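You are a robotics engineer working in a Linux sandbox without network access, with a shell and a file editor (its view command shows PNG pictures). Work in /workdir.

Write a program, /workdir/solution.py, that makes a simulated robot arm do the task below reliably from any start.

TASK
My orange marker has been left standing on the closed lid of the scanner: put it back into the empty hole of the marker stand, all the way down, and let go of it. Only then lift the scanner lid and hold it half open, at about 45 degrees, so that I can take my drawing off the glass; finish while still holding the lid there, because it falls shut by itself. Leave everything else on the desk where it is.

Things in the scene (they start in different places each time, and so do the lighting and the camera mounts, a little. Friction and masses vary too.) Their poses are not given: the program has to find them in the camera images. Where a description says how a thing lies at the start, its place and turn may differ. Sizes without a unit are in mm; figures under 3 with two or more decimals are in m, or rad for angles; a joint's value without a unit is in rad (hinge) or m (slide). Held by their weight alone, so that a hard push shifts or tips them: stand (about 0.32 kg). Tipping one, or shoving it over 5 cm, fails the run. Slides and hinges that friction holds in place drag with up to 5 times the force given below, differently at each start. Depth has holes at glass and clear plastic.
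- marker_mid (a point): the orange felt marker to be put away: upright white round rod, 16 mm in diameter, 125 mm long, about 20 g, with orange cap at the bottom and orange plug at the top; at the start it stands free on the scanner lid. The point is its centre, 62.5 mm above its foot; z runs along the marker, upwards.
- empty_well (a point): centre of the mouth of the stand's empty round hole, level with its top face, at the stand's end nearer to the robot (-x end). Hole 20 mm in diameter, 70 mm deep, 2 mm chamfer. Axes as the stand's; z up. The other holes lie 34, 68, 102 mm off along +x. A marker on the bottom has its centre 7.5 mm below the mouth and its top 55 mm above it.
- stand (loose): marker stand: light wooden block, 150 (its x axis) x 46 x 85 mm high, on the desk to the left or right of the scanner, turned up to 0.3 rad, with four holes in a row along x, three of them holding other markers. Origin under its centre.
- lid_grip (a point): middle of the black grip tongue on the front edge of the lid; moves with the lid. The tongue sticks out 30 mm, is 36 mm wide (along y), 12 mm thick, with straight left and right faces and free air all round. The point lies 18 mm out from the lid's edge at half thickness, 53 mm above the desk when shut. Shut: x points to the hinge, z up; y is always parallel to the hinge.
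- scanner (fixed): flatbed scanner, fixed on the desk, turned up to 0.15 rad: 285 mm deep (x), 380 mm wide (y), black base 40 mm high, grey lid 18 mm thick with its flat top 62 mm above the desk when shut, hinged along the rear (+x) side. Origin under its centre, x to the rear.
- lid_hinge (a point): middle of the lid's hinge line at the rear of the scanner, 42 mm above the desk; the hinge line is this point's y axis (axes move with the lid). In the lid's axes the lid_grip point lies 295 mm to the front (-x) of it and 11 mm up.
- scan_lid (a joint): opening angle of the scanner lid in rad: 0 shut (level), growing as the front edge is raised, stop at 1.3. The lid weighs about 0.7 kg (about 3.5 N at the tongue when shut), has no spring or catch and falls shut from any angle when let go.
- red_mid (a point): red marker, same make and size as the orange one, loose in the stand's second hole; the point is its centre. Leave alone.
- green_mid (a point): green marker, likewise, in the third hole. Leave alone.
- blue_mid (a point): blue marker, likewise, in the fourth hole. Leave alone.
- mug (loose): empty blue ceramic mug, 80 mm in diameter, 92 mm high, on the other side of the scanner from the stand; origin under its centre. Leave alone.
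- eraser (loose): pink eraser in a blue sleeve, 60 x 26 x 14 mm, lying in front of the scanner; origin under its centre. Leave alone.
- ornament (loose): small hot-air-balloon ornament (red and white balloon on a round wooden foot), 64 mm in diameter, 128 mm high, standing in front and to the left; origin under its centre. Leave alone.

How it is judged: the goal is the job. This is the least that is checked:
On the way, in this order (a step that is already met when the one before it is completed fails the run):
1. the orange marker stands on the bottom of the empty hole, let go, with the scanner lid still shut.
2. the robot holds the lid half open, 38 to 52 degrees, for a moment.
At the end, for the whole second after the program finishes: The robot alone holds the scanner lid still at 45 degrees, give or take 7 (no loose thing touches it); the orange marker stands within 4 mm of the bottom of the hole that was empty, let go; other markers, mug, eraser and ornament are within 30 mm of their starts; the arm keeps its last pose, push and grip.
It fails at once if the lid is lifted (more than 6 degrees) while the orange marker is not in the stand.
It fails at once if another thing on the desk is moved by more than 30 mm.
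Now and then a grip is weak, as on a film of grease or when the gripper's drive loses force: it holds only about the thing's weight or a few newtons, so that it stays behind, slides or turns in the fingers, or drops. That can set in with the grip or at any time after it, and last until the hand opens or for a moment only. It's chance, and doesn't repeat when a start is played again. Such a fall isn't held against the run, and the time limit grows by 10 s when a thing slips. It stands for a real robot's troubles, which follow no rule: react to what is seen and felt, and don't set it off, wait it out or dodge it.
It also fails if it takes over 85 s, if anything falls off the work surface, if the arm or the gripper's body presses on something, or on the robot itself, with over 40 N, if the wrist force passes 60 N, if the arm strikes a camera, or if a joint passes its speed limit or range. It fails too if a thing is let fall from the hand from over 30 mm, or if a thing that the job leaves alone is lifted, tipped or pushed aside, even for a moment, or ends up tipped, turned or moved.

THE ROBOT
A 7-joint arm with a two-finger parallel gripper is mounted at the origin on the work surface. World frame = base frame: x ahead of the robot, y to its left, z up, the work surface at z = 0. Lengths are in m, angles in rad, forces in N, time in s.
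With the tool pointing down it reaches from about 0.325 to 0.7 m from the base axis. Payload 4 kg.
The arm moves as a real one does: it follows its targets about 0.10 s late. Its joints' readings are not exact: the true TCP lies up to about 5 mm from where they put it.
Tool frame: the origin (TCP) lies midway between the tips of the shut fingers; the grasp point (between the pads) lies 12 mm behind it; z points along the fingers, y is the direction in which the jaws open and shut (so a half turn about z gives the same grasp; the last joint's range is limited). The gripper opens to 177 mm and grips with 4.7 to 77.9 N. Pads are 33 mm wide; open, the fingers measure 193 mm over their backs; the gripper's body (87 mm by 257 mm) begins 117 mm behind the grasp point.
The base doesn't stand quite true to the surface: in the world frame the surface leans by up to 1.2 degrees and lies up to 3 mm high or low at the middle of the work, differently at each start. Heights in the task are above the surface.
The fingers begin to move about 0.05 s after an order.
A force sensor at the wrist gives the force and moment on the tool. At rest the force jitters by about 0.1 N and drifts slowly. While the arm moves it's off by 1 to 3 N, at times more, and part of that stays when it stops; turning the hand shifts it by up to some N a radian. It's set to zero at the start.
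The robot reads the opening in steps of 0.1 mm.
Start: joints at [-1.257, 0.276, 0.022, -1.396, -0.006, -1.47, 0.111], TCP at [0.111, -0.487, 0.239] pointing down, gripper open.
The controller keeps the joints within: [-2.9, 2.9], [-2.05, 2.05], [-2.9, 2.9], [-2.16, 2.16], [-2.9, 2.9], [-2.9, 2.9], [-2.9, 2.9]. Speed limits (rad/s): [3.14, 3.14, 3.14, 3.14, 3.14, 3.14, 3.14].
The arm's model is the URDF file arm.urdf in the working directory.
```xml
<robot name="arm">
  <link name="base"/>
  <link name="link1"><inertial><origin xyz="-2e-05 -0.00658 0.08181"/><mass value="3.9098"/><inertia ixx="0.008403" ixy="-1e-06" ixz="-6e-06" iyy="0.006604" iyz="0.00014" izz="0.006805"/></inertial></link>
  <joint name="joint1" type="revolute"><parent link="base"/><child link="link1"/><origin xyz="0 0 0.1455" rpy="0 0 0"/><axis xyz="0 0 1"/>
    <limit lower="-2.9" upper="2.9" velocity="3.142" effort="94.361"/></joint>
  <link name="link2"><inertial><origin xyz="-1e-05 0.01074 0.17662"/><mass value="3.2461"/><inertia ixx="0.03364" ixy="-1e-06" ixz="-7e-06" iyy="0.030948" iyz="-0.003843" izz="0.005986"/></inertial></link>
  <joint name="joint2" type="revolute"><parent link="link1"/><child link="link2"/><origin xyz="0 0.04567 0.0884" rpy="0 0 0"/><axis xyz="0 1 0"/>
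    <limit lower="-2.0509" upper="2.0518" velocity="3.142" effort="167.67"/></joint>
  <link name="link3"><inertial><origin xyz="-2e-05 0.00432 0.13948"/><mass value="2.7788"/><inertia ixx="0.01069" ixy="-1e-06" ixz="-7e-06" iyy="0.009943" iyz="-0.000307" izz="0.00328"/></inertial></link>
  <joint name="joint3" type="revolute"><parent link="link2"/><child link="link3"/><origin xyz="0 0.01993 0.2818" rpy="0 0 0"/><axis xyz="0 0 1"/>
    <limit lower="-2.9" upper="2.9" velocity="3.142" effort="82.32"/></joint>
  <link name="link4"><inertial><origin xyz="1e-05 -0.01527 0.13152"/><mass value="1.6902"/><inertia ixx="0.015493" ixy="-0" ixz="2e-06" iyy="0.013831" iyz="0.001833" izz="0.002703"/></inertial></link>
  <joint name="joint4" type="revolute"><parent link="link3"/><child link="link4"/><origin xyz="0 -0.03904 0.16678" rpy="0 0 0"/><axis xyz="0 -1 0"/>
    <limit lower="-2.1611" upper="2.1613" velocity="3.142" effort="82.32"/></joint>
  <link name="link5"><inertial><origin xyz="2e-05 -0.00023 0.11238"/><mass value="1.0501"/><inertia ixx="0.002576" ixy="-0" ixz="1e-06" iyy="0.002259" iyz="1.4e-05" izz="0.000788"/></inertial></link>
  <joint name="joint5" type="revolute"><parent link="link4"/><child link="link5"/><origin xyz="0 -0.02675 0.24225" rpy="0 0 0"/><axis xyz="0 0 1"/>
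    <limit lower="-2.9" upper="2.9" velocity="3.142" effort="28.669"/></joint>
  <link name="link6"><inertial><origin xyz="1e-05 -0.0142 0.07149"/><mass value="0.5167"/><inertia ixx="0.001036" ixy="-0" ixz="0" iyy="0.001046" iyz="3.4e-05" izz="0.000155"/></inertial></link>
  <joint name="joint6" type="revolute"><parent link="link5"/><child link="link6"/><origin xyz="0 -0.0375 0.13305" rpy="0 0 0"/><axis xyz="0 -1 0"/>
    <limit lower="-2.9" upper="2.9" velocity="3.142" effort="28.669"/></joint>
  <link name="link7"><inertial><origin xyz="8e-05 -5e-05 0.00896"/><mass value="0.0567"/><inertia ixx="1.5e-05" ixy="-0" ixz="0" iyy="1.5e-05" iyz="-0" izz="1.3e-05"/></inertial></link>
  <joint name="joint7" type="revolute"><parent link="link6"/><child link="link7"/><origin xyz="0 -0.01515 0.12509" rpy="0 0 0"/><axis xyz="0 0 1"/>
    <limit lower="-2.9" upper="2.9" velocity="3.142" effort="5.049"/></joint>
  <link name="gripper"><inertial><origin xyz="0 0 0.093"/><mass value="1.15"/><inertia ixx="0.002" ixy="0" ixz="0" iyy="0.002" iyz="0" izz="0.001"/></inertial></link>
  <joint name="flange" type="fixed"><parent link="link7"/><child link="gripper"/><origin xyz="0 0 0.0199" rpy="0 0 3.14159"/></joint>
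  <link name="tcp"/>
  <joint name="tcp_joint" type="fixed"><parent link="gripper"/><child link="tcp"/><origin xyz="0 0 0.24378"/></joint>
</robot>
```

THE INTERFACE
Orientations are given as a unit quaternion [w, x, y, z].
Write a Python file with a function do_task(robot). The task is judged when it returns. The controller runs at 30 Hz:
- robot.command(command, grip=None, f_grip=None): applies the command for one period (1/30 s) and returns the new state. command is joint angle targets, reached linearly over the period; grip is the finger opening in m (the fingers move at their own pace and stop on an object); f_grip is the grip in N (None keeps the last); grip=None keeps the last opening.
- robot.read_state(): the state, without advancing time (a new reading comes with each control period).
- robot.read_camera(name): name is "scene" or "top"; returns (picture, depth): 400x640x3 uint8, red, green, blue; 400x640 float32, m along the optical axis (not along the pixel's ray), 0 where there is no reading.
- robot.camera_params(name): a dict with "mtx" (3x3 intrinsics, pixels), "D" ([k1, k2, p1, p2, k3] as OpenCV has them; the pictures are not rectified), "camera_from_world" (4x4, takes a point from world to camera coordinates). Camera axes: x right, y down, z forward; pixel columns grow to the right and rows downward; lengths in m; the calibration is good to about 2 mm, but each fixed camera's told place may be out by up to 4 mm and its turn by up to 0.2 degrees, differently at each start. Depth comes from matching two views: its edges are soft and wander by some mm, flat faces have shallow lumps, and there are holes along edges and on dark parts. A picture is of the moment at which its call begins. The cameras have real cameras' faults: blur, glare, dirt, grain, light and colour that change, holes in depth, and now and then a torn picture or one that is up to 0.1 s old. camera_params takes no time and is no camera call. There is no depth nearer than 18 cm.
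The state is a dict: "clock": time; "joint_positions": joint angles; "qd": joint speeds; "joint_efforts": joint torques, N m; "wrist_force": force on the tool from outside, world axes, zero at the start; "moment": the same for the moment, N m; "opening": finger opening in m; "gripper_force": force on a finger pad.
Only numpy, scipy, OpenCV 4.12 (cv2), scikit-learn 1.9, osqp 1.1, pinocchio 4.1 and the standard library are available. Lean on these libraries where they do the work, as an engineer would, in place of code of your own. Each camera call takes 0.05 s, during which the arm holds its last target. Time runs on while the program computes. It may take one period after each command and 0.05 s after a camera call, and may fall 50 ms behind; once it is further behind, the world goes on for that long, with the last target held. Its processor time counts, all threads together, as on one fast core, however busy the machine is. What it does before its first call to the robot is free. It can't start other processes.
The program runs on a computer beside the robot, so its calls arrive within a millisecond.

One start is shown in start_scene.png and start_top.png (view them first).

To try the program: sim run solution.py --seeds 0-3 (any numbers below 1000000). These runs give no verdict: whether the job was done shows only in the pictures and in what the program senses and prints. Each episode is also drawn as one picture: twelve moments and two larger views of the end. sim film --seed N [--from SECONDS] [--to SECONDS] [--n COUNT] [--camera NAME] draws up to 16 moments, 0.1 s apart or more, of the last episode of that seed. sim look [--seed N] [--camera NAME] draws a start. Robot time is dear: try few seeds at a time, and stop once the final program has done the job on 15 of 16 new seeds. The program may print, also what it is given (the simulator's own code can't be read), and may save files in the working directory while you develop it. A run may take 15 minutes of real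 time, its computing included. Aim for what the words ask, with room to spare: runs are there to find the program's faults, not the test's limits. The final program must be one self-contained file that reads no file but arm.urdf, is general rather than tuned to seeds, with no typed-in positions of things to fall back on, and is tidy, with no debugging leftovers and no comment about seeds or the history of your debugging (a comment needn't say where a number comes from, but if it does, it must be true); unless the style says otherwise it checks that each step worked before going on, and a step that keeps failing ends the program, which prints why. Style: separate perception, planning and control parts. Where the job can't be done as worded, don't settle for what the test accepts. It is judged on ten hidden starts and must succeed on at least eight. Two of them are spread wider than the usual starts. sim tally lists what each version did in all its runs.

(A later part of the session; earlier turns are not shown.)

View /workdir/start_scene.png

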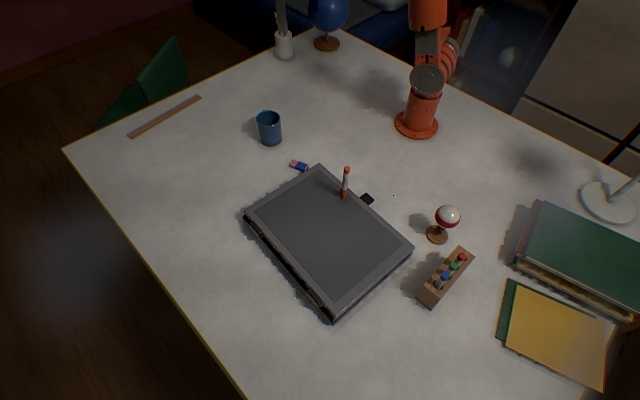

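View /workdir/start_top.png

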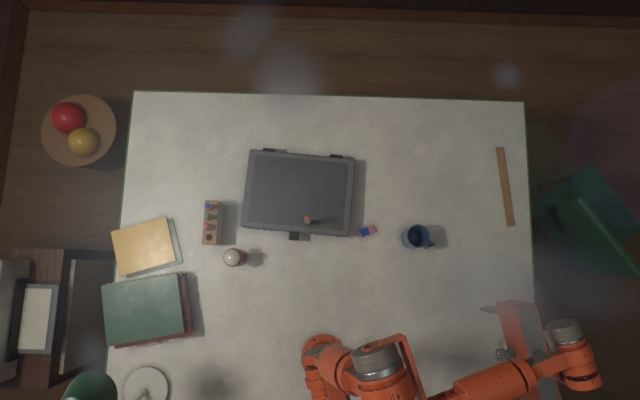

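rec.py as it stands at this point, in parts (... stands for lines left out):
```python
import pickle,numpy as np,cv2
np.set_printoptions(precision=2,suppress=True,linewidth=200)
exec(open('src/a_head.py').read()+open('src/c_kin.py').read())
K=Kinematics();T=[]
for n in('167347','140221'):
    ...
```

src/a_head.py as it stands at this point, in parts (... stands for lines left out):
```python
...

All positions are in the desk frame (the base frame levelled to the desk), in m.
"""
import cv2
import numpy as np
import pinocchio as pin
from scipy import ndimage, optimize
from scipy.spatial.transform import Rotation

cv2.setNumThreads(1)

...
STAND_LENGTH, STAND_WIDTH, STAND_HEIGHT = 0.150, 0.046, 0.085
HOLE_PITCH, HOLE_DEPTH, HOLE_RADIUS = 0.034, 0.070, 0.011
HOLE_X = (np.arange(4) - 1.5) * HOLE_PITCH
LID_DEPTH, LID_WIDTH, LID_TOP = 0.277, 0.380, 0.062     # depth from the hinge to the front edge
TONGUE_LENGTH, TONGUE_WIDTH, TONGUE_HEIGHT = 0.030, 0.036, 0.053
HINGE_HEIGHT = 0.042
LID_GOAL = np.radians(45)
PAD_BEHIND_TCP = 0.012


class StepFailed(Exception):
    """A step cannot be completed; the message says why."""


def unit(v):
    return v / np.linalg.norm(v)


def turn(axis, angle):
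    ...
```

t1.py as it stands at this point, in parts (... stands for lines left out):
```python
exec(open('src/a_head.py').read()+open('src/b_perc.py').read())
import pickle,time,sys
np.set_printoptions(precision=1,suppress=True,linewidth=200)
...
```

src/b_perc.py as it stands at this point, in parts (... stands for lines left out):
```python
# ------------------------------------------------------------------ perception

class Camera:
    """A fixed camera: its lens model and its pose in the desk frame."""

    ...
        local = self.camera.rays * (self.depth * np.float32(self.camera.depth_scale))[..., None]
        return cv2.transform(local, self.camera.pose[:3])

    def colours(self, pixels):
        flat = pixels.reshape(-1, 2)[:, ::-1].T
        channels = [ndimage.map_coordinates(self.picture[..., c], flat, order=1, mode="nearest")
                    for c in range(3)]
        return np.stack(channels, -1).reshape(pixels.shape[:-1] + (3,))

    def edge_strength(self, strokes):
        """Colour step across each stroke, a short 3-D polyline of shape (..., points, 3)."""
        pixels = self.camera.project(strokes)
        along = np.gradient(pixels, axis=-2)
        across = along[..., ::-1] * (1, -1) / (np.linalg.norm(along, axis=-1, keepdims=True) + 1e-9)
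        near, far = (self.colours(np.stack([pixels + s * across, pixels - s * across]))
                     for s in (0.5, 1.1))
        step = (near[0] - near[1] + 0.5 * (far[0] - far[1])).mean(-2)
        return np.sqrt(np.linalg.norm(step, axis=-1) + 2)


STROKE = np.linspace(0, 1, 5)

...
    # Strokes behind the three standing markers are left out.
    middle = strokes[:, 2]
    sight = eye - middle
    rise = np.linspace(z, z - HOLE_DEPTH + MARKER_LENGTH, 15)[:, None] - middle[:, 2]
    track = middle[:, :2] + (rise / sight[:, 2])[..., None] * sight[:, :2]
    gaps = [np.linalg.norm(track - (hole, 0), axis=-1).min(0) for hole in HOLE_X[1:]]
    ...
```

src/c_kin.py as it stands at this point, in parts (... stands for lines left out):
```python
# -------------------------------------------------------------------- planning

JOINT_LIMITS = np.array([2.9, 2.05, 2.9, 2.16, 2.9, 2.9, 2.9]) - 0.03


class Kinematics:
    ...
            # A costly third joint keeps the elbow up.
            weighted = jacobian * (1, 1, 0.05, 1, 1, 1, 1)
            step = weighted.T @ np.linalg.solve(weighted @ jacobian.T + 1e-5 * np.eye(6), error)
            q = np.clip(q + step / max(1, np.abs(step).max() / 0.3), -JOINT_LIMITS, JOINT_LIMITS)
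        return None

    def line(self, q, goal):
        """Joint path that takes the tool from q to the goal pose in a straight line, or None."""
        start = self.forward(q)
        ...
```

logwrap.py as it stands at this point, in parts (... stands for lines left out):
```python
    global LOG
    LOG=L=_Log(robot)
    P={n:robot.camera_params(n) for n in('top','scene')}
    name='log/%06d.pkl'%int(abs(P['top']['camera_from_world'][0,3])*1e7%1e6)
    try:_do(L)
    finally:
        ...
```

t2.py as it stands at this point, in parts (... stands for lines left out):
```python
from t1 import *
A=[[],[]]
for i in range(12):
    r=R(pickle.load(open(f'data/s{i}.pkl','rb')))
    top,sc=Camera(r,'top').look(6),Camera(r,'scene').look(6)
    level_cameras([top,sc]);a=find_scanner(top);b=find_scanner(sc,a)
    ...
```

```bash
cd /workdir; rm -f log/*; python3 - <<'E'
h=open('src/a_head.py').read()
h=h.replace("PAD_BEHIND_TCP = 0.012\n","""PAD_BEHIND_TCP, PAD_WIDTH = 0.012, 0.033
FINGER_LENGTH, FINGER_THICKNESS = 0.129, 0.008
BODY_SIZE = np.array([0.087, 0.257, 0.115])
""").replace("import cv2\n","from dataclasses import dataclass\n\nimport cv2\n").replace("from scipy.spatial.transform import Rotation\n","")
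h=h.replace('''def unit(v):
    return v / np.linalg.norm(v)
''','''@dataclass
class Marker:
    """Where the marker is: the centre of its cap end, and the direction from there to its plug."""
    foot: np.ndarray
    axis: np.ndarray

    def moved(self, matrix):
        return Marker(apply(matrix, self.foot), matrix[:3, :3] @ self.axis)

    @property
    def ends(self):
        return np.array([self.foot, self.foot + MARKER_LENGTH * self.axis])

    @property
    def upright(self):
        return self.axis[2] > 0.99

    @property
    def flat(self):
        return abs(self.axis[2]) < 0.01


def unit(v):
    return v / (np.linalg.norm(v, axis=-1, keepdims=True) + 1e-12)


def direction(azimuth, elevation=0.0):
    return np.stack(np.broadcast_arrays(np.cos(azimuth) * np.cos(elevation),
                                        np.sin(azimuth) * np.cos(elevation), np.sin(elevation)), -1)
''')
open('src/a_head.py','w').write(h)
p=open('src/b_perc.py').read()
a=p.index('    def colours');b=p.index('    def edge_strength')
p=p[:a]+'''    def orangeness(self):
        """How much more orange each pixel is than its surroundings."""
        red, green, blue = cv2.split(self.picture)
        share = (red - (green + blue) / 2) / (red + green + blue + 30)
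        coarse = cv2.medianBlur(np.ascontiguousarray(share[::8, ::8]), 5)
        return share - cv2.resize(coarse, share.shape[::-1])

'''+p[b:]
p=p.replace('''        along = np.gradient(pixels, axis=-2)
        across = along[..., ::-1] * (1, -1) / (np.linalg.norm(along, axis=-1, keepdims=True) + 1e-9)
        near, far = (self.colours(np.stack([pixels + s * across, pixels - s * across]))
                     for s in (0.5, 1.1))
        step = (near[0] - near[1] + 0.5 * (far[0] - far[1])).mean(-2)
        return np.sqrt(np.linalg.norm(step, axis=-1) + 2)

''','''        across = unit(np.gradient(pixels, axis=-2))[..., ::-1] * (1, -1)
        probes = np.stack([pixels + s * across for s in (0.5, -0.5, 1.1, -1.1)])
        colours = np.stack([sample(self.picture[..., c], probes) for c in range(3)], -1)
        step = (colours[0] - colours[1] + 0.5 * (colours[2] - colours[3])).mean(-2)
        return np.sqrt(np.linalg.norm(step, axis=-1) + 2)


def sample(image, pixels, order=1):
    return ndimage.map_coordinates(image, [pixels[..., 1], pixels[..., 0]], order=order, mode="nearest")

''')
p+='''class Perception:
    """What the cameras know about the desk. The arm must be out of sight when this is made."""

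    def __init__(self, robot):
        self.top, self.side = Camera(robot, "top"), Camera(robot, "scene")
        self.survey()

    def look(self, frames=6):
        return self.top.look(frames), self.side.look(frames)

    def survey(self):
        views = top_view, side_view = self.look(8)
        self.world_from_desk = level_cameras(views)

        # The cameras are made to agree on where the stand is, each giving way by half.
        from_top = find_stand(top_view)
        from_side = find_stand(side_view, from_top)
        half = np.r_[(from_side - from_top)[:2] / 2, 0]
        self.top.pose, self.side.pose = shifted(self.top.pose, half), shifted(self.side.pose, -half)
        self.stand_place = from_side - half
        self.lid = flat_pose(*find_lid(top_view))

        self.first_marker = self.find_marker_on_lid(views)
        self.fixed_orange = [self.orange_without(view, self.first_marker) for view in views]
        self.clutter = self.find_clutter(top_view)

    @property
    def stand(self):
        return flat_pose(*self.stand_place)

    @property
    def hole(self):
        return apply(self.stand, (HOLE_X[0], 0, STAND_HEIGHT))

    @property
    def hinge(self):
        return self.lid @ pose(np.eye(3), (LID_DEPTH / 2, 0, HINGE_HEIGHT))

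    def support_height(self, points, margin=0.0):
        """Height of the desk, lid or stand under each point."""
        height = np.zeros(points.shape[:-1])
        for frame, size, top in ((self.lid, (LID_DEPTH, LID_WIDTH), LID_TOP),
                                 (self.stand, (STAND_LENGTH, STAND_WIDTH), STAND_HEIGHT)):
            local = apply(np.linalg.inv(frame), points)[..., :2]
            height[(np.abs(local) < np.divide(size, 2) + margin).all(-1)] = top
        return height

    def find_clutter(self, view):
        """Points on everything but the desk, the scanner, the stand and the markers."""
        cloud = view.cloud()
        height = cv2.medianBlur(np.nan_to_num(cloud[..., 2]), 3)
        points = cloud[in_workspace(cloud) & (height > 0.009) & (height < 0.22)]
        return points[self.support_height(points, 0.018) == 0]

    def obstacles(self):
        """Points on everything that the hand must keep clear of."""
        def block(frame, x, y, top):
            points = grid(np.linspace(-x, x, int(x / 0.003)), np.linspace(-y, y, int(y / 0.003)),
                          np.arange(top, 0, -0.01))
            outside = (np.abs(points) >= (x, y, top)).any(1)
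            return apply(frame, points[outside])

        tongue = self.lid @ flat_pose(-(LID_DEPTH + TONGUE_LENGTH) / 2, 0, 0)
        markers = [block(self.stand @ flat_pose(x, 0, 0), 0.0095, 0.0095, STAND_MARKER_TOP)
                   for x in HOLE_X[1:]]
        return np.concatenate([self.clutter, block(self.lid, LID_DEPTH / 2, LID_WIDTH / 2, LID_TOP),
                               block(tongue, TONGUE_LENGTH / 2, TONGUE_WIDTH / 2, LID_TOP),
                               block(self.stand, STAND_LENGTH / 2, STAND_WIDTH / 2, STAND_HEIGHT),
                               *markers])

    @staticmethod
    def orange_without(view, marker):
        """The orange that belongs to other things than the marker."""
        orange = cv2.dilate(np.maximum(view.orangeness(), 0), np.ones((3, 3)))
        foot, top = np.round(view.camera.project(marker.ends)).astype(int).tolist()
        return cv2.line(orange, foot, top, 0, 13)

    def new_orange(self, views):
        return [np.maximum(view.orangeness() - fixed, 0) for view, fixed in zip(views, self.fixed_orange)]

    @staticmethod
    def marker_evidence(views, oranges, feet, axes):
        """For each supposed marker, how well the pictures show its cap, body and plug."""
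        stations = np.array([0.008, 0.021, 0.034, 0.058, 0.076, 0.094, 0.119, -0.016, 0.141])
        weights = np.array([0.33, 0.34, 0.33, -0.25, -0.25, -0.25, 0.8, -0.2, -0.2])
        points = feet[:, None] + stations[:, None] * axes[:, None]
        score = 0
        for view, orange in zip(views, oranges):
            camera = view.camera
            pixels = camera.project(points)
            expected = (points[:, :7] - camera.position) @ camera.pose[:3, 2]
            beyond = sample(view.depth, pixels[:, :7], 0) * camera.depth_scale - expected
            seen_through = np.clip(np.nan_to_num(beyond) / 0.04 - 0.2, 0, 1).mean(1)
            score = score + sample(orange, pixels) @ weights - 0.25 * seen_through
        return score

    def refine_marker(self, views, marker):
        """Fits the marker's outline; one that stands or lies flat keeps its height and slope."""
        start = np.r_[marker.foot, np.arctan2(marker.axis[1], marker.axis[0]), np.arcsin(marker.axis[2])]
        free = [0, 1] if marker.upright else [0, 1, 3] if marker.flat else [0, 1, 2, 3, 4]
        steps = np.eye(5)[free] * (0.002, 0.002, 0.002, 0.03, 0.03)

        def placed(k):
            p = start + k @ steps
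            return Marker(p[:3], direction(*p[3:]))

        def score(k):
            m = placed(k)
            return sum(view.edge_strength(marker_outline(m.foot, m.axis, view.camera.position)).sum()
                       for view in (views[1:] if marker.upright else views)) - 0.3 * k @ k

        offsets = grid((-1.5, 0, 1.5), (-1.5, 0, 1.5), *[[0]] * (len(free) - 2))
        return placed(best_fit(score, np.zeros(len(free)), np.ones(len(free)), offsets))

    def find_marker_on_lid(self, views):
        feet = apply(self.lid, grid(np.arange(-LID_DEPTH / 2, LID_DEPTH / 2, 0.003),
                                    np.arange(-LID_WIDTH / 2, LID_WIDTH / 2, 0.003), [LID_TOP]))
        score = self.marker_evidence(views, [view.orangeness() for view in views], feet,
                                     np.broadcast_to(Z, feet.shape))
        if score.max() < LEAST_EVIDENCE:
            raise StepFailed("the orange marker was not found on the lid")
        return self.refine_marker(views, Marker(feet[score.argmax()], Z))

    def resting_poses(self, ray):
        """Feet and axes of markers that rest on something, with cap or plug on a ray of the top camera."""
        azimuths = np.radians(np.arange(0, 360, 4))
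        slopes = np.radians([-40, -30, -20, 0, 15, 25, 35, 45, 55, 65, 75])
        axes = np.vstack([direction(*grid(azimuths, slopes).T), Z])
        axes, stations, levels = (np.array(column) for column in zip(*[
            (axis, station, level) for axis in axes for level in (0, LID_TOP, STAND_HEIGHT)
            for station in (CAP_LENGTH / 2, MARKER_LENGTH - PLUG_LENGTH / 2)]))
        rise = axes[:, 2]
        lift = MARKER_RADIUS * np.sqrt(1 - rise ** 2)
        heights = levels + lift - MARKER_LENGTH * np.minimum(rise, 0) + stations * rise
        eye = self.top.position
        feet = eye + ((heights - eye[2]) / ray[2])[:, None] * ray - stations[:, None] * axes
        along = feet[:, None] + np.linspace(0, MARKER_LENGTH, 9)[:, None] * axes[:, None]
        gaps = along[..., 2] - lift[:, None] - self.support_height(along, -0.004)
        rests = np.abs(gaps.min(1)) < 0.006
        return feet[rests], axes[rests]

    def find_lost_marker(self, views):
        """The marker wherever it stands, lies or leans, or None."""
        oranges = self.new_orange(views)
        spots = cv2.GaussianBlur(oranges[0], (0, 0), 1.5)
        rays = self.top.rays @ self.top.pose[:3, :3].T
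        on_desk = self.top.position - rays * (self.top.position[2] / rays[..., 2:])
        reach = np.linalg.norm(on_desk[..., :2], axis=-1)
        spots[(reach < 0.22) | (reach > 0.9) | (on_desk[..., 0] < 0.12)] = 0
        best, best_score = None, LEAST_EVIDENCE
        for _ in range(5):
            column, row = cv2.minMaxLoc(spots)[3]
            cv2.circle(spots, (column, row), 5, 0, -1)
            feet, axes = self.resting_poses(rays[row, column])
            leaning = (np.abs(axes[:, 2]) > 0.01) & (axes[:, 2] < 0.99)
            score = self.marker_evidence(views, oranges, feet, axes) - 0.04 * leaning
            if len(score) and score.max() > best_score:
                best, best_score = Marker(feet[score.argmax()], axes[score.argmax()]), score.max()
        return best and self.refine_marker(views, best)

    def marker_in_hole(self, views):
        """Whether the orange plug shows at the height that it has when the marker is all the way down."""
        heights = np.arange(STAND_HEIGHT + 0.025, STAND_MARKER_TOP + 0.08, 0.002)
        points = self.hole * (1, 1, 0) + heights[:, None] * Z
        side = views[1]
        profile = sample(self.new_orange(views)[1], side.camera.project(points))
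        plug = np.abs(heights - (STAND_MARKER_TOP - PLUG_LENGTH / 2)) < 0.01
        above = heights > STAND_MARKER_TOP + 0.025
        return profile[plug].max() > max(0.04, 1.5 * profile[above].max())

    def find_held_marker(self, view, expected, jaw_axis):
        """The held marker as it shows in the side camera, or None.

        Its distance from the camera is not measured: the true foot lies on the ray through the one returned.
        """
        eye = self.side.position
        across = unit(np.cross(Z, eye - expected.foot))
        pivot = expected.foot + 0.8 * MARKER_LENGTH * expected.axis
        orange = np.maximum(view.orangeness() - 0.5 * self.fixed_orange[1], 0)

        def placed(p):
            axis = turn(jaw_axis, p[2]) @ expected.axis
            return Marker(pivot + p[0] * across + (p[1] - 0.8 * MARKER_LENGTH) * axis, axis)

        def cap_colour(p):
            m = placed(p)
            points = m.foot + np.outer((0.006, 0.021, 0.036, 0.056, -0.016), m.axis)
            return sample(orange, self.side.project(points)) @ (0.33, 0.34, 0.33, -0.3, -0.3)

        def score(p):
            m = placed(p)
            edges = view.edge_strength(marker_outline(m.foot, m.axis, eye, 0.07)).sum()
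            return edges + 60 * cap_colour(p) - 15 * abs(p[2])

        guesses = grid(np.arange(-0.009, 0.01, 0.003), np.arange(-0.044, 0.03, 0.004),
                       np.radians([-24, -16, -8, 0, 8, 16, 24]))
        guess = max(guesses, key=lambda p: cap_colour(p) - 0.15 * abs(p[2]))
        fit = best_fit(score, guess, (0.0015, 0.002, 0.03),
                       grid((-0.002, 0, 0.002), (-0.004, -0.002, 0, 0.002, 0.004), [0]))
        return placed(fit) if cap_colour(fit) > 0.03 else None

    def follow_stand(self, view):
        """Takes over the stand's new place if the side camera shows that it has been shifted."""
        place = find_stand(view, self.stand_place)
        if np.linalg.norm(apply(flat_pose(*place), (HOLE_X[0], 0, STAND_HEIGHT)) - self.hole) > 0.002:
            self.stand_place = place

    def lid_angle(self, views):
        """The lid's opening angle, from the depth of its top face."""
        points = np.concatenate([view.cloud()[::2, ::2].reshape(-1, 3) for view in views])
        x, y, z = apply(np.linalg.inv(self.hinge), points).T
        radius = np.hypot(x, z)
        near = (np.abs(y) < 0.45 * LID_WIDTH) & (radius > 0.1) & (radius < 0.9 * LID_DEPTH) & (x < 0)
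        angles = np.arctan2(z[near], -x[near]) - np.arcsin((LID_TOP - HINGE_HEIGHT) / radius[near])
        counts, edges = np.histogram(angles, np.arange(-0.07, 1.4, 0.035))
        if counts.max() < 50:
            raise StepFailed("the cameras do not see the lid")
        return np.median(angles[np.abs(angles - edges[counts.argmax()] - 0.0175) < 0.06])


def nearest_on_ray(point, eye, expected, spread):
    """The likeliest point on the ray from eye through point, and its misfit in standard deviations."""
    ray, offset = (point - eye) / spread, (point - expected) / spread
    slide = -(offset @ ray) / (ray @ ray)
    return point + slide * (point - eye), np.linalg.norm(offset + slide * ray)


'''
p=p.replace("class Camera:","LEAST_EVIDENCE = 0.06\n\n\nclass Camera:",1)
p=p.replace("np.linspace(z, z - HOLE_DEPTH + MARKER_LENGTH, 15)","np.linspace(z, STAND_MARKER_TOP, 15)")
open('src/b_perc.py','w').write(p)
h=open('src/a_head.py').read()
h=h.replace("LID_DEPTH, LID_WIDTH,","STAND_MARKER_TOP = STAND_HEIGHT - HOLE_DEPTH + MARKER_LENGTH\nLID_DEPTH, LID_WIDTH,",1)
open('src/a_head.py','w').write(h)
k=open('src/c_kin.py').read()
k=k.replace("JOINT_LIMITS = np.array([2.9, 2.05, 2.9, 2.16, 2.9, 2.9, 2.9]) - 0.03\n","""LOWER = np.array([-2.9, -2.05, -2.9, -2.16, -2.9, -2.9, -2.9]) + 0.03
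UPPER = np.array([2.9, 2.05, 2.9, -0.2, 2.9, 2.9, 2.9]) - 0.03      # the elbow is never stretched out
SAFE_HEIGHT = STAND_MARKER_TOP + 0.028
HOVER_HEIGHT = 0.045        # of the marker's foot above the hole
GRIP_START = 0.085          # the fingers stay this far from the marker's foot
MARKER_OPENING = 0.050
TONGUE_OPENING = 0.066
""").replace("-JOINT_LIMITS, JOINT_LIMITS","LOWER, UPPER")
k=k.replace('''    def line(self''','''    def posture(self, tool):
        """Elbow-up joint angles for a tool pose, or None."""
        azimuth = np.arctan2(tool[1, 3], tool[0, 3])
        levelled = turn_between(tool[:3, 2], -Z) @ tool[:3, 0]
        twist = (azimuth - np.arctan2(levelled[1], levelled[0]) + np.pi) % (2 * np.pi) - np.pi
        return self.inverse(tool, np.clip([azimuth, 0.4, 0, -1.4, 0, -1.35, twist], LOWER, UPPER))

    def line(self''')
k+='''def hand_boxes(opening):
    """Centres and half sizes, in the tool frame, of the two fingers, the body and the wrist."""
    finger = np.array([PAD_WIDTH, FINGER_THICKNESS, FINGER_LENGTH]) / 2
    return [(np.array([0, s * (opening / 2 + finger[1]), -finger[2]]), finger) for s in (-1, 1)] + [
        (-(FINGER_LENGTH + BODY_SIZE[2] / 2) * Z, BODY_SIZE / 2), (-0.34 * Z, np.array([0.06, 0.06, 0.1]))]


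HAND_CORNERS = np.concatenate([centre + half * grid(*[(-1, 1)] * 3) for centre, half in hand_boxes(0.05)])


def clearance(tool, opening, obstacles):
    """Least distance between the hand and the obstacle points."""
    local = apply(np.linalg.inv(tool), obstacles)
    return min((np.abs(local - centre) - half).max(1).min() for centre, half in hand_boxes(opening))


def lowest_point(tool, held=None):
    points = HAND_CORNERS if held is None else np.vstack([HAND_CORNERS, held.ends])
    return apply(tool, points)[:, 2].min()


@dataclass
class Grasp:
    approach: np.ndarray
    tool: np.ndarray
    opening: float
    held: Marker        # the marker in the tool frame


class Planner:
    def __init__(self, kinematics):
        self.kinematics = kinematics

    def raised(self, q, height, held):
        """Path from q up until the hand and its load are above height, slanting where reach demands it."""
        tool = self.kinematics.forward(q)
        rise = height - lowest_point(tool, held)
        if rise < 0.002:
            return np.array([q])
        outward = unit(tool[:3, 3] * (1, 1, 0))
        for slant in (0, -0.02, 0.02, -0.04, 0.04, -0.07, 0.07):
            path = self.kinematics.line(q, shifted(tool, rise * Z + slant * outward))
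            if path is not None:
                return path
        raise StepFailed("the hand cannot be raised clear of the things on the desk")

    def route(self, q, goal, height, held=None):
        """Joint paths that go up, across above height, and down to the joint angles goal."""
        up, down = self.raised(q, height, held), self.raised(goal, height, held)[::-1]
        across = np.linspace(up[-1], down[0], 40)
        for k in range(1, len(across) - 1):
            tool = self.kinematics.forward(across[k])
            sag = height - 0.002 - lowest_point(tool, held)
            lifted = self.kinematics.inverse(shifted(tool, sag * Z), across[k]) if sag > 0 else None
            if lifted is not None:
                across[k] = lifted
        return [path for path in (up, across, down) if np.ptp(path, axis=0).max() > 1e-3]

    def reachable(self, first, *others):
        q = self.kinematics.posture(first)
        return q is not None and all(self.kinematics.inverse(tool, q) is not None for tool in others)

    def insertion(self, held, hole, stand_yaw, obstacles):
        """Tool pose that holds the marker upright with its foot at the hole's mouth, or None."""
        upright = turn_between(held.axis, Z)
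        # The wrist is kept on the side away from the other markers.
        lean = upright @ (-FINGER_LENGTH * Z - held.foot)
        heading = np.arctan2(lean[1], lean[0])
        for swing in np.radians([0, 20, -20, 40, -40, 60, -60, 80, -80]):
            rotation = turn(Z, stand_yaw + np.pi + swing - heading) @ upright
            tool = pose(rotation, hole - rotation @ held.foot)
            seated = shifted(tool, -HOLE_DEPTH * Z)
            if (self.reachable(shifted(tool, (SAFE_HEIGHT - STAND_HEIGHT) * Z), tool,
                               shifted(seated, -0.01 * Z))
                    and clearance(seated, 2 * MARKER_RADIUS + 0.01, obstacles) > 0.002):
                return tool
        return None

    @staticmethod
    def grasp_options(marker, stand_yaw):
        """Grasps near the plug, best first. The hand leans from the marker's axis towards a side."""
        if marker.upright:
            sides = [direction(stand_yaw + np.pi + swing) for swing in np.radians([0, 45, -45, 90, -90])]
            leans, places = np.radians([0, 12, -12, 25]), [(0, MARKER_OPENING)]
        else:
            above = unit(Z - marker.axis[2] * marker.axis)
            sides = [above] if marker.flat else [turn(marker.axis, a) @ above for a in (0, 0.5, -0.5)]
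            from_vertical = angle_between(marker.axis, Z)
            leans = sorted(np.radians([0, 15, 30, 38, 45, 52, 60, 68]), key=lambda a: abs(a - from_vertical / 2))
            leans = [lean for lean in leans if from_vertical - lean < np.radians(61)]
            places = [(0, 0.044), (0, 0.032), (0.007, 0.044), (-0.007, 0.044)]
        # How far the fingers' rear corner reaches past the marker's axis.
        overhang = MARKER_RADIUS - 0.001 if marker.flat else 0.013
        for lean in leans:
            for side in sides:
                pointing = -np.cos(lean) * marker.axis - np.sin(lean) * side
                jaws = np.cross(marker.axis, side)
                tcp = (marker.foot + (GRIP_START + PAD_WIDTH / 2 * abs(np.sin(lean))) * marker.axis
                       + (PAD_WIDTH / 2 * np.cos(lean) - overhang) * side)
                retreat = 0.04 * Z if marker.flat else -0.062 * pointing
                for flip in (1, -1):
                    tool = pose(np.c_[np.cross(flip * jaws, pointing), flip * jaws, pointing], tcp)
                    for aside, opening in places:
                        yield Grasp(shifted(tool, retreat + aside * jaws), shifted(tool, aside * jaws),
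                                    opening, marker.moved(np.linalg.inv(tool)))

    def grasp(self, marker, hole, stand_yaw, obstacles):
        """A grasp that is within reach, is clear of other things and lets the marker be inserted."""
        near_hole = obstacles[np.linalg.norm(obstacles - hole, axis=1) < 0.35]
        # What the marker rests on is found by touch, so it does not count as an obstacle.
        floor = marker.ends[:, 2].min() - 0.004 if marker.flat else 0
        near = obstacles[(np.linalg.norm(obstacles - marker.ends[1], axis=1) < 0.35) & (obstacles[:, 2] > floor)]
        near = np.vstack([near, Z])
        for room in (0.006, 0.0):
            for grasp in self.grasp_options(marker, stand_yaw):
                deeper = shifted(grasp.tool, -0.008 * Z)
                if (lowest_point(grasp.tool) > -0.001
                        and self.reachable(grasp.approach, deeper, shifted(grasp.tool, 0.04 * Z))
                        and min(clearance(tool, grasp.opening, near) for tool in (grasp.tool, grasp.approach)) > room
                        and self.insertion(grasp.held, hole, stand_yaw, near_hole) is not None):
                    return grasp
        raise StepFailed("there is no way to grasp the marker where it is")

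    def lid_swing(self, q, hinge):
        """The tool's pose as a function of the lid's angle, for a hand that holds the tongue at q.

        The hand turns with the lid as far as its reach allows; for the rest the tongue pivots between the pads.
        """
        start = self.kinematics.forward(q)
        pad = apply(start, -PAD_BEHIND_TCP * Z)
        axis, centre = hinge[:3, 1], hinge[:3, 3]

        def tool_at(angle, share):
            rotation = turn(axis, share * angle) @ start[:3, :3]
            return pose(rotation, centre + turn(axis, angle) @ (pad - centre) + PAD_BEHIND_TCP * rotation[:, 2])

        for share in np.linspace(1, -0.2, 13):
            end = self.kinematics.inverse(tool_at(LID_GOAL + 0.05, share), q)
            if end is not None and end[3] < -0.6:
                return lambda angle: tool_at(angle, share)
        raise StepFailed("the half open lid is out of reach")


'''
open('src/c_kin.py','w').write(k)
E
cat > src/d_ctl.py <<'E'
# --------------------------------------------------------------------- control

COLLISION_FORCE = 22.0


def ease(t):
    return t ** 3 * (10 - 15 * t + 6 * t * t)


def beyond(force, dead_band):
    """The part of a force that exceeds the dead band."""
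    return unit(force) * max(np.linalg.norm(force) - dead_band, 0)


class Arm:
    def __init__(self, robot, kinematics):
        self.robot, self.kinematics = robot, kinematics
        self.state = robot.read_state()
        self.q = np.array(self.state["joint_positions"])
        self.force_zero = np.zeros(3)

    @property
    def target(self):
        return self.kinematics.forward(self.q)

    @property
    def tool(self):
        return self.kinematics.forward(np.array(self.state["joint_positions"]))

    @property
    def force(self):
        return self.state["wrist_force"] - self.force_zero

    def holds(self, width):
        return abs(self.state["opening"] - width) < 0.006

    def step(self, q, opening=None, grip_force=None):
        self.q = q
        self.state = self.robot.command(q, opening, grip_force)

    def step_to(self, tool):
        q = self.kinematics.inverse(tool, self.q)
        if q is None or np.abs(q - self.q).max() > 2.5 * DT:
            raise StepFailed("the arm is at the end of its reach")
        self.step(q)

    def wait(self, seconds):
        for _ in range(round(seconds / DT)):
            self.step(self.q)

    def settle(self):
        for count in range(20):
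            self.step(self.q)
            if count > 3 and np.linalg.norm((self.tool - self.target)[:3, 3]) < 0.0005:
                break

    def zero_force(self):
        readings = []
        for _ in range(5):
            self.step(self.q)
            readings.append(self.state["wrist_force"])
        self.force_zero = np.mean(readings, 0)

    def set_fingers(self, opening, grip_force=None):
        """Orders the fingers and waits until they have stopped."""
        openings = []
        while len(openings) < 45 and (len(openings) < 6 or np.ptp(openings[-3:]) > 0.0003):
            self.step(self.q, opening, grip_force)
            openings.append(self.state["opening"])

    def follow(self, path, speed=0.5, opening=None):
        """Runs a joint path from rest to rest; speed is the tool's highest."""
        points = np.array([self.kinematics.forward(q)[:3, 3] for q in path])
        times = np.maximum(np.linalg.norm(np.diff(points, axis=0), axis=1) / speed,
                           np.abs(np.diff(path, axis=0)).max(1) / (3.2 * speed))
        times = np.r_[0, np.cumsum(times + 1e-6)]
        count = int(max(1.875 * times[-1], 1.5 * np.sqrt(times[-1]), 0.25) / DT) + 1
        passed = []
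        for t in times[-1] * ease(np.arange(1, count + 1) / count):
            passed.append(self.q)
            self.step(np.array([np.interp(t, times, joint) for joint in path.T]), opening)
            if np.linalg.norm(self.force) > COLLISION_FORCE:
                for q in passed[:-9:-1]:
                    self.step(q)
                raise StepFailed("the hand ran into something")

    def move(self, tool, speed=0.25):
        path = self.kinematics.line(self.q, tool)
        if path is None:
            raise StepFailed("a straight move is out of reach")
        self.follow(path, speed)

    def shift(self, offset, speed=0.25):
        self.move(shifted(self.target, offset), speed)

    def push(self, heading, distance, speed, give_way=False):
        """Advances until something resists or the distance is covered; says whether something resisted.

        speed is a function of the distance gone. With give_way the hand yields to sideways forces.
        """
        start = self.target
        gone, aside, pace, stalled = 0.0, np.zeros(3), 0.0, 0
        while gone < distance and stalled < (14 if give_way else 3):
            resistance = -self.force @ heading
            if resistance > 2.2:
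                pace, stalled = -0.001 * np.clip(resistance - 3.5, 0, 8), stalled + 1
            else:
                pace, stalled = min(speed(gone), max(pace, 0) + 0.003), 0
            gone += pace * DT
            if give_way:
                aside += 0.003 * DT * beyond(self.force + resistance * heading, 0.5 + 15 * max(pace, 0))
                aside *= min(1, 0.006 / (np.linalg.norm(aside) + 1e-9))
            self.step_to(shifted(start, gone * heading + aside))
        return stalled > 0

    def swing(self, tool_at, first, last, hinge, width):
        """Turns the held lid between two angles, yielding to forces that the hinge would take.

        Returns the angle that was reached; it stops early when the tongue leaves the fingers.
        """
        axis, centre = hinge[:3, 1], hinge[:3, 3]
        count = int((0.6 + 4.2 * abs(last - first)) / DT)
        offset = (self.target - tool_at(first))[:3, 3]
        angle = first
        for t in np.r_[np.arange(1, count + 1) / count, np.ones(8)]:
            angle = first + (last - first) * ease(t)
            tool = tool_at(angle)
            tangent = unit(np.cross(axis, tool[:3, 3] - centre))
            offset += 0.001 * DT * beyond(self.force - (self.force @ tangent) * tangent, 2.0)
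            self.step_to(shifted(tool, offset))
            if not self.holds(width) or np.linalg.norm(self.force) > COLLISION_FORCE:
                break
        return angle


E
cat > src/e_task.py <<'E'
# ------------------------------------------------------------------------ task

MARKER_GRIP, LID_GRIP = 25.0, 38.0
ATTEMPTS = 4
# Sideways offsets tried in turn when the marker misses the hole.
SEARCH = [np.zeros(3)] * 2 + [radius * direction(angle) for radius, count in ((0.0042, 6), (0.008, 10))
                              for angle in np.arange(count) * 2 * np.pi / count]


class Task:
    def __init__(self, robot):
        self.kinematics = Kinematics()
        self.planner = Planner(self.kinematics)
        self.arm = Arm(robot, self.kinematics)
        self.out_of_sight = self.arm.q
        self.eyes = self.repeat("looking at the desk", lambda _: Perception(robot))
        self.kinematics.world_from_desk = self.eyes.world_from_desk

    def report(self, message):
        print(f"{self.arm.state['clock']:5.1f} s: {message}")

    def repeat(self, name, step):
        for attempt in range(ATTEMPTS):
            try:
                return step(attempt)
            except StepFailed as failure:
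                reason = failure
                self.report(f"{name}: {reason}")
        raise StepFailed(f"{name} failed {ATTEMPTS} times, the last time because {reason}")

    def run(self):
        self.repeat("putting the marker away", self.put_marker_away)
        self.report("the marker is in the stand")
        angle = self.repeat("opening the lid", self.open_lid)
        self.report(f"holding the lid at {np.degrees(angle):.1f} degrees")

    def travel(self, goal, height=SAFE_HEIGHT, opening=None, held=None):
        """Goes to a tool pose or to joint angles, over the things on the desk."""
        q = self.kinematics.posture(goal) if goal.ndim == 2 else goal
        if q is None:
            raise StepFailed("a pose is out of reach")
        for path in self.planner.route(self.arm.q, q, height, held):
            self.arm.follow(path, 0.35 if held else 0.55, opening)
            if held:
                self.check_marker_held()
        self.arm.settle()

    # The marker

    def check_marker_held(self):
        if not self.arm.holds(2 * MARKER_RADIUS):
            raise StepFailed("the marker is not in the fingers")

    def put_marker_away(self, attempt):
        marker = self.eyes.first_marker
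        if attempt:
            self.clear_the_view()
            views = self.eyes.look()
            self.eyes.follow_stand(views[1])
            if self.eyes.marker_in_hole(views):
                return
            marker = self.eyes.find_lost_marker(views)
            if marker is None:
                raise StepFailed("the marker is nowhere to be seen")
        self.insert(self.pick_up(marker))
        if not self.eyes.marker_in_hole(self.eyes.look(4)):
            raise StepFailed("the marker is not seen in the hole")

    def clear_the_view(self):
        """Sets the marker down on the lid if it is still held, and takes the arm out of sight."""
        arm = self.arm
        if self.held and arm.holds(2 * MARKER_RADIUS):
            spot = apply(self.eyes.lid, (-0.05, 0, LID_TOP + HOVER_HEIGHT))
            self.travel(self.plan_upright(spot), held=self.held)
            arm.zero_force()
            arm.push(-Z, HOVER_HEIGHT + 0.02, lambda _: 0.02)
            arm.set_fingers(MARKER_OPENING)
        self.held = None
        self.travel(self.out_of_sight, STAND_HEIGHT + MARKER_LENGTH + 0.015)

    def plan_upright(self, foot):
        tool = self.planner.insertion(self.held, foot, self.eyes.stand_place[2], self.eyes.obstacles())
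        if tool is None:
            raise StepFailed("the marker cannot be brought upright as it lies in the fingers")
        return tool

    def pick_up(self, marker):
        arm, eyes = self.arm, self.eyes
        grasp = self.planner.grasp(marker, eyes.hole, eyes.stand_place[2], eyes.obstacles())
        self.travel(grasp.approach, max(SAFE_HEIGHT, marker.ends[:, 2].max() + 0.022), grasp.opening)
        if marker.flat:
            arm.move(shifted(grasp.tool, 0.018 * Z), 0.1)
            arm.settle()
            arm.zero_force()
            if arm.push(-Z, 0.028, lambda _: 0.014):
                arm.move(shifted(arm.tool, 0.001 * Z))
        else:
            arm.move(grasp.tool, 0.12)
        arm.settle()
        # An off-centre grasp moves over as the fingers close.
        off_centre = (marker.moved(np.linalg.inv(grasp.tool)).foot - grasp.held.foot) @ Y
        if abs(off_centre) > 0.001:
            arm.follow(self.kinematics.line(arm.q, arm.target @ pose(np.eye(3), off_centre * Y)), 0.1,
                       grasp.opening - 2 * abs(off_centre))
        arm.set_fingers(2 * MARKER_RADIUS + 0.012, 8.0)
        arm.set_fingers(0.0)
        arm.set_fingers(0.0, MARKER_GRIP)
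        self.check_marker_held()
        self.held = grasp.held
        arm.shift(0.035 * Z, 0.12)
        self.check_marker_held()

    def sight_marker(self, height_known):
        """Corrects the marker's place in the hand so that hand and hole agree in the side camera."""
        arm, eyes = self.arm, self.eyes
        view = eyes.side.look(6)
        eyes.follow_stand(view)
        tool = arm.tool
        expected = self.held.moved(tool)
        seen = eyes.find_held_marker(view, expected, tool[:3, 1])
        if seen is None:
            self.report("the held marker is not seen; going by touch")
            return
        spread = (0.005, 0.005, 0.0007) if height_known else (0.0025, 0.0025, 0.0015)
        foot, misfit = nearest_on_ray(seen.foot, eyes.side.position, expected.foot, spread)
        turned = angle_between(seen.axis, expected.axis) > np.radians(3.5)
        if misfit > 3.5 or turned:
            self.report("the marker has shifted in the fingers")
            foot, _ = nearest_on_ray(seen.foot, eyes.side.position, seen.foot, (0.0025, 0.0025, 0.03))
        self.held = Marker(foot, seen.axis if turned else expected.axis).moved(np.linalg.inv(tool))

    def place_foot(self, point, speed=0.15):
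        """Moves the held marker, turned upright, so that its foot is at point."""
        rotation = self.arm.target[:3, :3]
        rotation = turn_between(rotation @ self.held.axis, Z) @ rotation
        self.arm.move(pose(rotation, point - rotation @ self.held.foot), speed)

    def foot_height(self):
        """Height of the held marker's foot above the mouth of the hole."""
        return apply(self.arm.tool, self.held.foot)[2] - STAND_HEIGHT

    def insert(self, _):
        arm, eyes = self.arm, self.eyes
        self.travel(shifted(self.plan_upright(eyes.hole), HOVER_HEIGHT * Z), held=self.held)
        for attempt, offset in enumerate(SEARCH):
            if attempt in (0, 1, 8):
                if attempt:
                    self.place_foot(eyes.hole + HOVER_HEIGHT * Z)
                    arm.settle()
                self.sight_marker(height_known=attempt > 0)
            gap = 0.004 if attempt else 0.009
            self.place_foot(eyes.hole + offset + gap * Z)
            arm.settle()
            self.check_marker_held()
            arm.zero_force()
            touched = arm.push(-Z, gap + HOLE_DEPTH + 0.008, give_way=True,
                               speed=lambda gone: 0.028 if 0.008 < gone - gap < HOLE_DEPTH - 0.008 else 0.012)
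            depth = -self.foot_height()
            self.report(f"DEBUG depth {depth*1e3:.1f} touched {touched}")
            if depth > HOLE_DEPTH - 0.02:
                self.let_go()
                return
            self.check_marker_held()
            self.report(f"the marker stopped {1000 * depth:.0f} mm into the hole")
            if depth < 0.012:       # it stands on the rim, which shows the true height of its foot
                self.held.foot = self.held.foot + depth * self.held.axis
            arm.shift((0.004 - self.foot_height()) * Z, 0.08)
        raise StepFailed("the marker does not go into the hole")

    def let_go(self):
        arm = self.arm
        arm.move(shifted(arm.tool, 0.0003 * Z))
        arm.set_fingers(2 * MARKER_RADIUS + 0.011)
        self.held = None
        arm.shift((SAFE_HEIGHT + 0.015 - lowest_point(arm.target)) * Z, 0.15)
        arm.settle()

    # The lid

    def grip_tongue(self):
        arm, lid = self.arm, self.eyes.lid
        inward = lid[:3, 0]
        tcp = apply(lid, (-LID_DEPTH / 2 - PAD_WIDTH / 2 - 0.011, 0, TONGUE_HEIGHT - PAD_BEHIND_TCP - 0.002))
        tool = pose(lid[:3, :3] @ pointing_down(0), tcp)
        self.travel(shifted(tool, 0.04 * Z), opening=TONGUE_OPENING)
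        if self.eyes.lid_angle(self.eyes.look(1)) > np.radians(4):
            raise StepFailed("the lid is not shut")
        arm.move(tool, 0.08)
        arm.settle()
        arm.zero_force()
        # Touching the lid's edge shows how far out the pads are; they need a gap to pivot in.
        if not arm.push(inward, 0.026, lambda _: 0.012):
            raise StepFailed("the fingers did not find the lid's edge")
        edge = apply(arm.tool, np.zeros(3)) + PAD_WIDTH / 2 * inward
        self.report(f"DEBUG edge {((edge - lid[:3, 3]) @ inward + LID_DEPTH / 2)*1e3:.1f}")
        hinge = shifted(self.eyes.hinge, ((edge - lid[:3, 3]) @ inward + LID_DEPTH / 2) * inward)
        arm.move(shifted(arm.tool, -0.0045 * inward))
        arm.settle()
        arm.zero_force()
        arm.set_fingers(0.0, 8.0)
        arm.centre_on_grip()
        arm.set_fingers(0.0, LID_GRIP)
        if not arm.holds(TONGUE_WIDTH):
            raise StepFailed("the fingers missed the tongue")
        return hinge

    def open_lid(self, attempt):
        arm, eyes = self.arm, self.eyes
        if attempt:
            arm.set_fingers(TONGUE_OPENING)
        hinge = self.grip_tongue()
        tool_at = self.planner.lid_swing(arm.q, hinge)
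        reached = arm.swing(tool_at, 0.0, LID_GOAL, hinge, TONGUE_WIDTH)
        first = eyes.lid_angle(eyes.look(2))
        arm.wait(0.7)
        second = eyes.lid_angle(eyes.look(2))
        arm.wait(DT)
        self.report(f"DEBUG {np.degrees([reached, first, second])} {arm.force}")
        if not arm.holds(TONGUE_WIDTH):
            raise StepFailed("the tongue slipped out of the fingers")
        if abs(second - LID_GOAL) > np.radians(3) or first - second > np.radians(0.5):
            arm.swing(tool_at, reached, max(reached - second, 0), hinge, TONGUE_WIDTH)
            raise StepFailed(f"the lid was at {np.degrees(second):.0f} degrees and not safely held")
        return second


def do_task(robot):
    try:
        Task(robot).run()
    except StepFailed as failure:
        print(f"Giving up: {failure}.")
E
python3 - <<'E'
t=open('/workdir/src/e_task.py').read()
t=t.replace("        self.insert(self.pick_up(marker))\n","        self.pick_up(marker)\n        self.insert()\n").replace("def insert(self, _)","def insert(self)").replace("        self.out_of_sight = self.arm.q\n","        self.out_of_sight = self.arm.q\n        self.held = None        # the marker in the tool frame, while it is gripped\n")
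open('/workdir/src/e_task.py','w').write(t)
c=open('/workdir/src/d_ctl.py').read()
c=c.replace('''    def follow(self''','''    def centre_on_grip(self):
        """Yields along the jaws until both fingers press alike on a thing that cannot move."""
        for _ in range(30):
            jaws = self.target[:3, 1]
            imbalance = self.force @ jaws
            if abs(imbalance) < 1.5:
                break
            self.step_to(shifted(self.target, 0.002 * DT * imbalance * jaws))

    def follow(self''')
open('/workdir/src/d_ctl.py','w').write(c)
E
cat > logwrap.py <<'E'

import pickle as _pk, os as _os
class _Log:
    def __init__(s,r): s.r=r;s.S=[];s.I=[];s.notes=[];s.hook=None
    def command(s,q,grip=None,f_grip=None):
        if s.hook: grip,f_grip=s.hook(grip,f_grip)
        st=s.r.command(q,grip,f_grip);s.S.append(dict(st,cmd=np.array(q),grip=grip));return st
    def read_state(s): return s.r.read_state()
    def camera_params(s,n): return s.r.camera_params(n)
    def read_camera(s,n): return s.r.read_camera(n)
_look=Camera.look
def look(self,n):
    v=_look(self,n);LOG.I.append((LOG.read_state()['clock'],self.name,v.picture,v.depth));return v
Camera.look=look
_fh=Perception.find_held_marker
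def fh(self,view,e,j):
    m=_fh(self,view,e,j);LOG.notes.append(('held',len(LOG.I)-1,e.foot,e.axis,j,m and (m.foot,m.axis)))
    if m: print('   seen',((m.foot-e.foot)*1e3).round(1),'tilt %.1f'%np.degrees(angle_between(m.axis,e.axis)),'restand',((find_stand(view,self.stand_place)-self.stand_place)*1e3).round(1))
    return m
Perception.find_held_marker=fh
_fl=Perception.find_lost_marker
def fl(self,views):
    m=_fl(self,views);LOG.notes.append(('lost',len(LOG.I)-1,m and (m.foot,m.axis)));print('   lost',m);return m
Perception.find_lost_marker=fl
_do=do_task
def do_task(robot):
    global LOG
    np.set_printoptions(precision=3,suppress=True)
    LOG=L=_Log(robot)
    P={n:robot.camera_params(n) for n in('top','scene')}
    L.key=int(abs(P['top']['camera_from_world'][0,3])*1e7%1e6)
    name='log/%06d.pkl'%L.key
    if 'setup' in globals(): setup(L)
    try:_do(L)
    finally:
        print('end',round(robot.read_state()['clock'],1),name)
        _pk.dump(dict(S=L.S,I=[(t,n,p.astype(np.float16),d) for t,n,p,d in L.I[:20]],P=P,notes=L.notes),open(name,'wb'))
E
cat > build.sh <<'E'
cat src/a_head.py src/b_perc.py src/c_kin.py src/d_ctl.py src/e_task.py > full.py
grep -v 'f"DEBUG' full.py > solution.py
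cat full.py logwrap.py > dev.py
E
sh build.sh; cat > t3.py <<'E'
exec(open('full.py').read())
import pickle,time
np.set_printoptions(precision=3,suppress=True,linewidth=200)
class R:
    def __init__(s,d):s.d=d;s.k=0
    def camera_params(s,n):return s.d[n+'_p']
    def read_camera(s,n):s.k+=1;return s.d[n][s.k%6]
_e=Perception.marker_evidence
def ev(*a):
    s=_e(*a);print('  ev %.2f'%s.max(),end=' ');return s
Perception.marker_evidence=staticmethod(ev)
for i in range(12):
    r=R(pickle.load(open(f'data/s{i}.pkl','rb')));t=time.time();P=Perception(r);t1=time.time()
    K=Kinematics();K.world_from_desk=P.world_from_desk;pl=Planner(K);g=pl.grasp(P.first_marker,P.hole,P.stand_place[2],P.obstacles());t2=time.time()
    v=P.look();m=P.find_lost_marker(v)
    print('\n',i,P.first_marker.foot,g.tool[:3,2],g.tool[:3,0],K.posture(g.tool),round(t1-t,2),round(t2-t1,2),round(time.time()-t2,2),m,P.marker_in_hole(v),np.degrees(P.lid_angle(v)).round(1))
E
OMP_NUM_THREADS=1 python3 t3.py
```

```text
  ev 0.49   ev 0.40   ev 0.44   ev 0.17   ev 0.21   ev 0.12 
 0 [ 0.536 -0.118  0.062] [ 0.201 -0.055 -0.978] [ 0.944 -0.258  0.208] [-0.11   0.256 -0.003 -1.697 -0.019 -0.98   0.165] 0.35 0.13 0.12 Marker(foot=array([ 0.536, -0.119,  0.062]), axis=array([0., 0., 1.])) False 0.2
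  ev 0.54   ev 0.47   ev 0.35   ev 0.20   ev 0.14   ev 0.06 
 1 [0.707 0.027 0.062] [ 0.208 -0.01  -0.978] [ 0.977 -0.049  0.208] [ 0.13   0.623  0.005 -1.139 -0.041 -1.191  0.195] 0.32 0.12 0.13 Marker(foot=array([0.707, 0.027, 0.062]), axis=array([0., 0., 1.])) False 0.2
  ev 0.47   ev 0.45   ev 0.41   ev 0.13   ev 0.07   ev 0.18 
 2 [0.564 0.066 0.062] [ 0.204 -0.042 -0.978] [ 0.958 -0.199  0.208] [ 0.283  0.282 -0.004 -1.671 -0.117 -0.986  0.54 ] 0.31 0.15 0.12 Marker(foot=array([0.564, 0.066, 0.062]), axis=array([0., 0., 1.])) False 0.1
  ev 0.36   ev 0.33   ev 0.21   ev 0.17   ev 0.04   ev 0.10 
 3 [0.564 0.172 0.062] [ 0.206  0.027 -0.978] [0.97  0.128 0.208] [ 0.415  0.338 -0.002 -1.578 -0.052 -1.022  0.306] 0.28 0.12 0.11 Marker(foot=array([0.564, 0.172, 0.062]), axis=array([0., 0., 1.])) False 0.3
  ev 0.48   ev 0.44   ev 0.42   ev 0.21   ev 0.12   ev 0.10 
 4 [0.581 0.014 0.062] [ 0.204 -0.041 -0.978] [ 0.959 -0.194  0.208] [ 0.169  0.344 -0.002 -1.581 -0.086 -1.037  0.403] 0.27 0.13 0.11 Marker(foot=array([0.581, 0.014, 0.062]), axis=array([0., 0., 1.])) False 0.2
  ev 0.55   ev 0.45   ev 0.36   ev 0.29   ev 0.37   ev 0.10 
 5 [0.599 0.017 0.062] [ 0.201 -0.054 -0.978] [ 0.944 -0.256  0.208] [ 0.161  0.369 -0.002 -1.541 -0.08  -1.041  0.459] 0.27 0.13 0.11 Marker(foot=array([0.598, 0.017, 0.062]), axis=array([0., 0., 1.])) False 0.0
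  ev 0.34   ev 0.29   ev 0.31   ev 0.12   ev 0.06   ev 0.05 
 6 [0.512 0.131 0.062] [ 0.207 -0.021 -0.978] [ 0.973 -0.1    0.208] [ 0.424  0.238 -0.004 -1.724 -0.111 -1.012  0.574] 0.26 0.13 0.1 Marker(foot=array([0.512, 0.131, 0.062]), axis=array([0., 0., 1.])) False 0.2
  ev 0.43   ev 0.45   ev 0.38   ev 0.15   ev 0.18   ev 0.22 
 7 [0.566 0.047 0.062] [ 0.204  0.04  -0.978] [0.96  0.19  0.208] [ 0.157  0.285 -0.002 -1.646  0.027 -0.99  -0.051] 0.26 0.12 0.12 Marker(foot=array([0.567, 0.047, 0.062]), axis=array([0., 0., 1.])) False 0.1
  ev 0.53   ev 0.44   ev 0.28   ev 0.19   ev 0.12   ev 0.12 
 8 [0.577 0.094 0.062] [ 0.207 -0.014 -0.978] [ 0.976 -0.068  0.208] [ 0.308  0.344 -0.002 -1.582 -0.089 -1.03   0.414] 0.27 0.14 0.23 Marker(foot=array([0.49 , 0.024, 0.065]), axis=array([0.755, 0.602, 0.26 ])) False 0.2
  ev 0.59   ev 0.48   ev 0.44   ev 0.25   ev 0.10   ev 0.37 
 9 [ 0.538 -0.085  0.062] [ 0.201  0.052 -0.978] [0.947 0.245 0.208] [-0.107  0.275 -0.001 -1.649  0.078 -1.035 -0.395] 0.25 0.14 0.11 Marker(foot=array([ 0.538, -0.085,  0.062]), axis=array([0., 0., 1.])) False 0.2
  ev 0.55   ev 0.34   ev 0.31   ev 0.15   ev 0.11   ev 0.10 
 10 [ 0.486 -0.03   0.062] [ 0.203 -0.044 -0.978] [ 0.956 -0.209  0.208] [ 0.115  0.12  -0.005 -1.872 -0.09  -0.949  0.369] 0.27 0.15 0.11 Marker(foot=array([ 0.486, -0.03 ,  0.062]), axis=array([0., 0., 1.])) False 0.0
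  ev 0.58   ev 0.47   ev 0.41   ev 0.14   ev 0.37   ev 0.25 
 11 [0.634 0.052 0.062] [ 0.204  0.04  -0.978] [0.96  0.19  0.208] [ 0.147  0.455  0.002 -1.4    0.023 -1.089 -0.054] 0.27 0.13 0.12 Marker(foot=array([0.634, 0.052, 0.062]), axis=array([0., 0., 1.])) False 0.2
```

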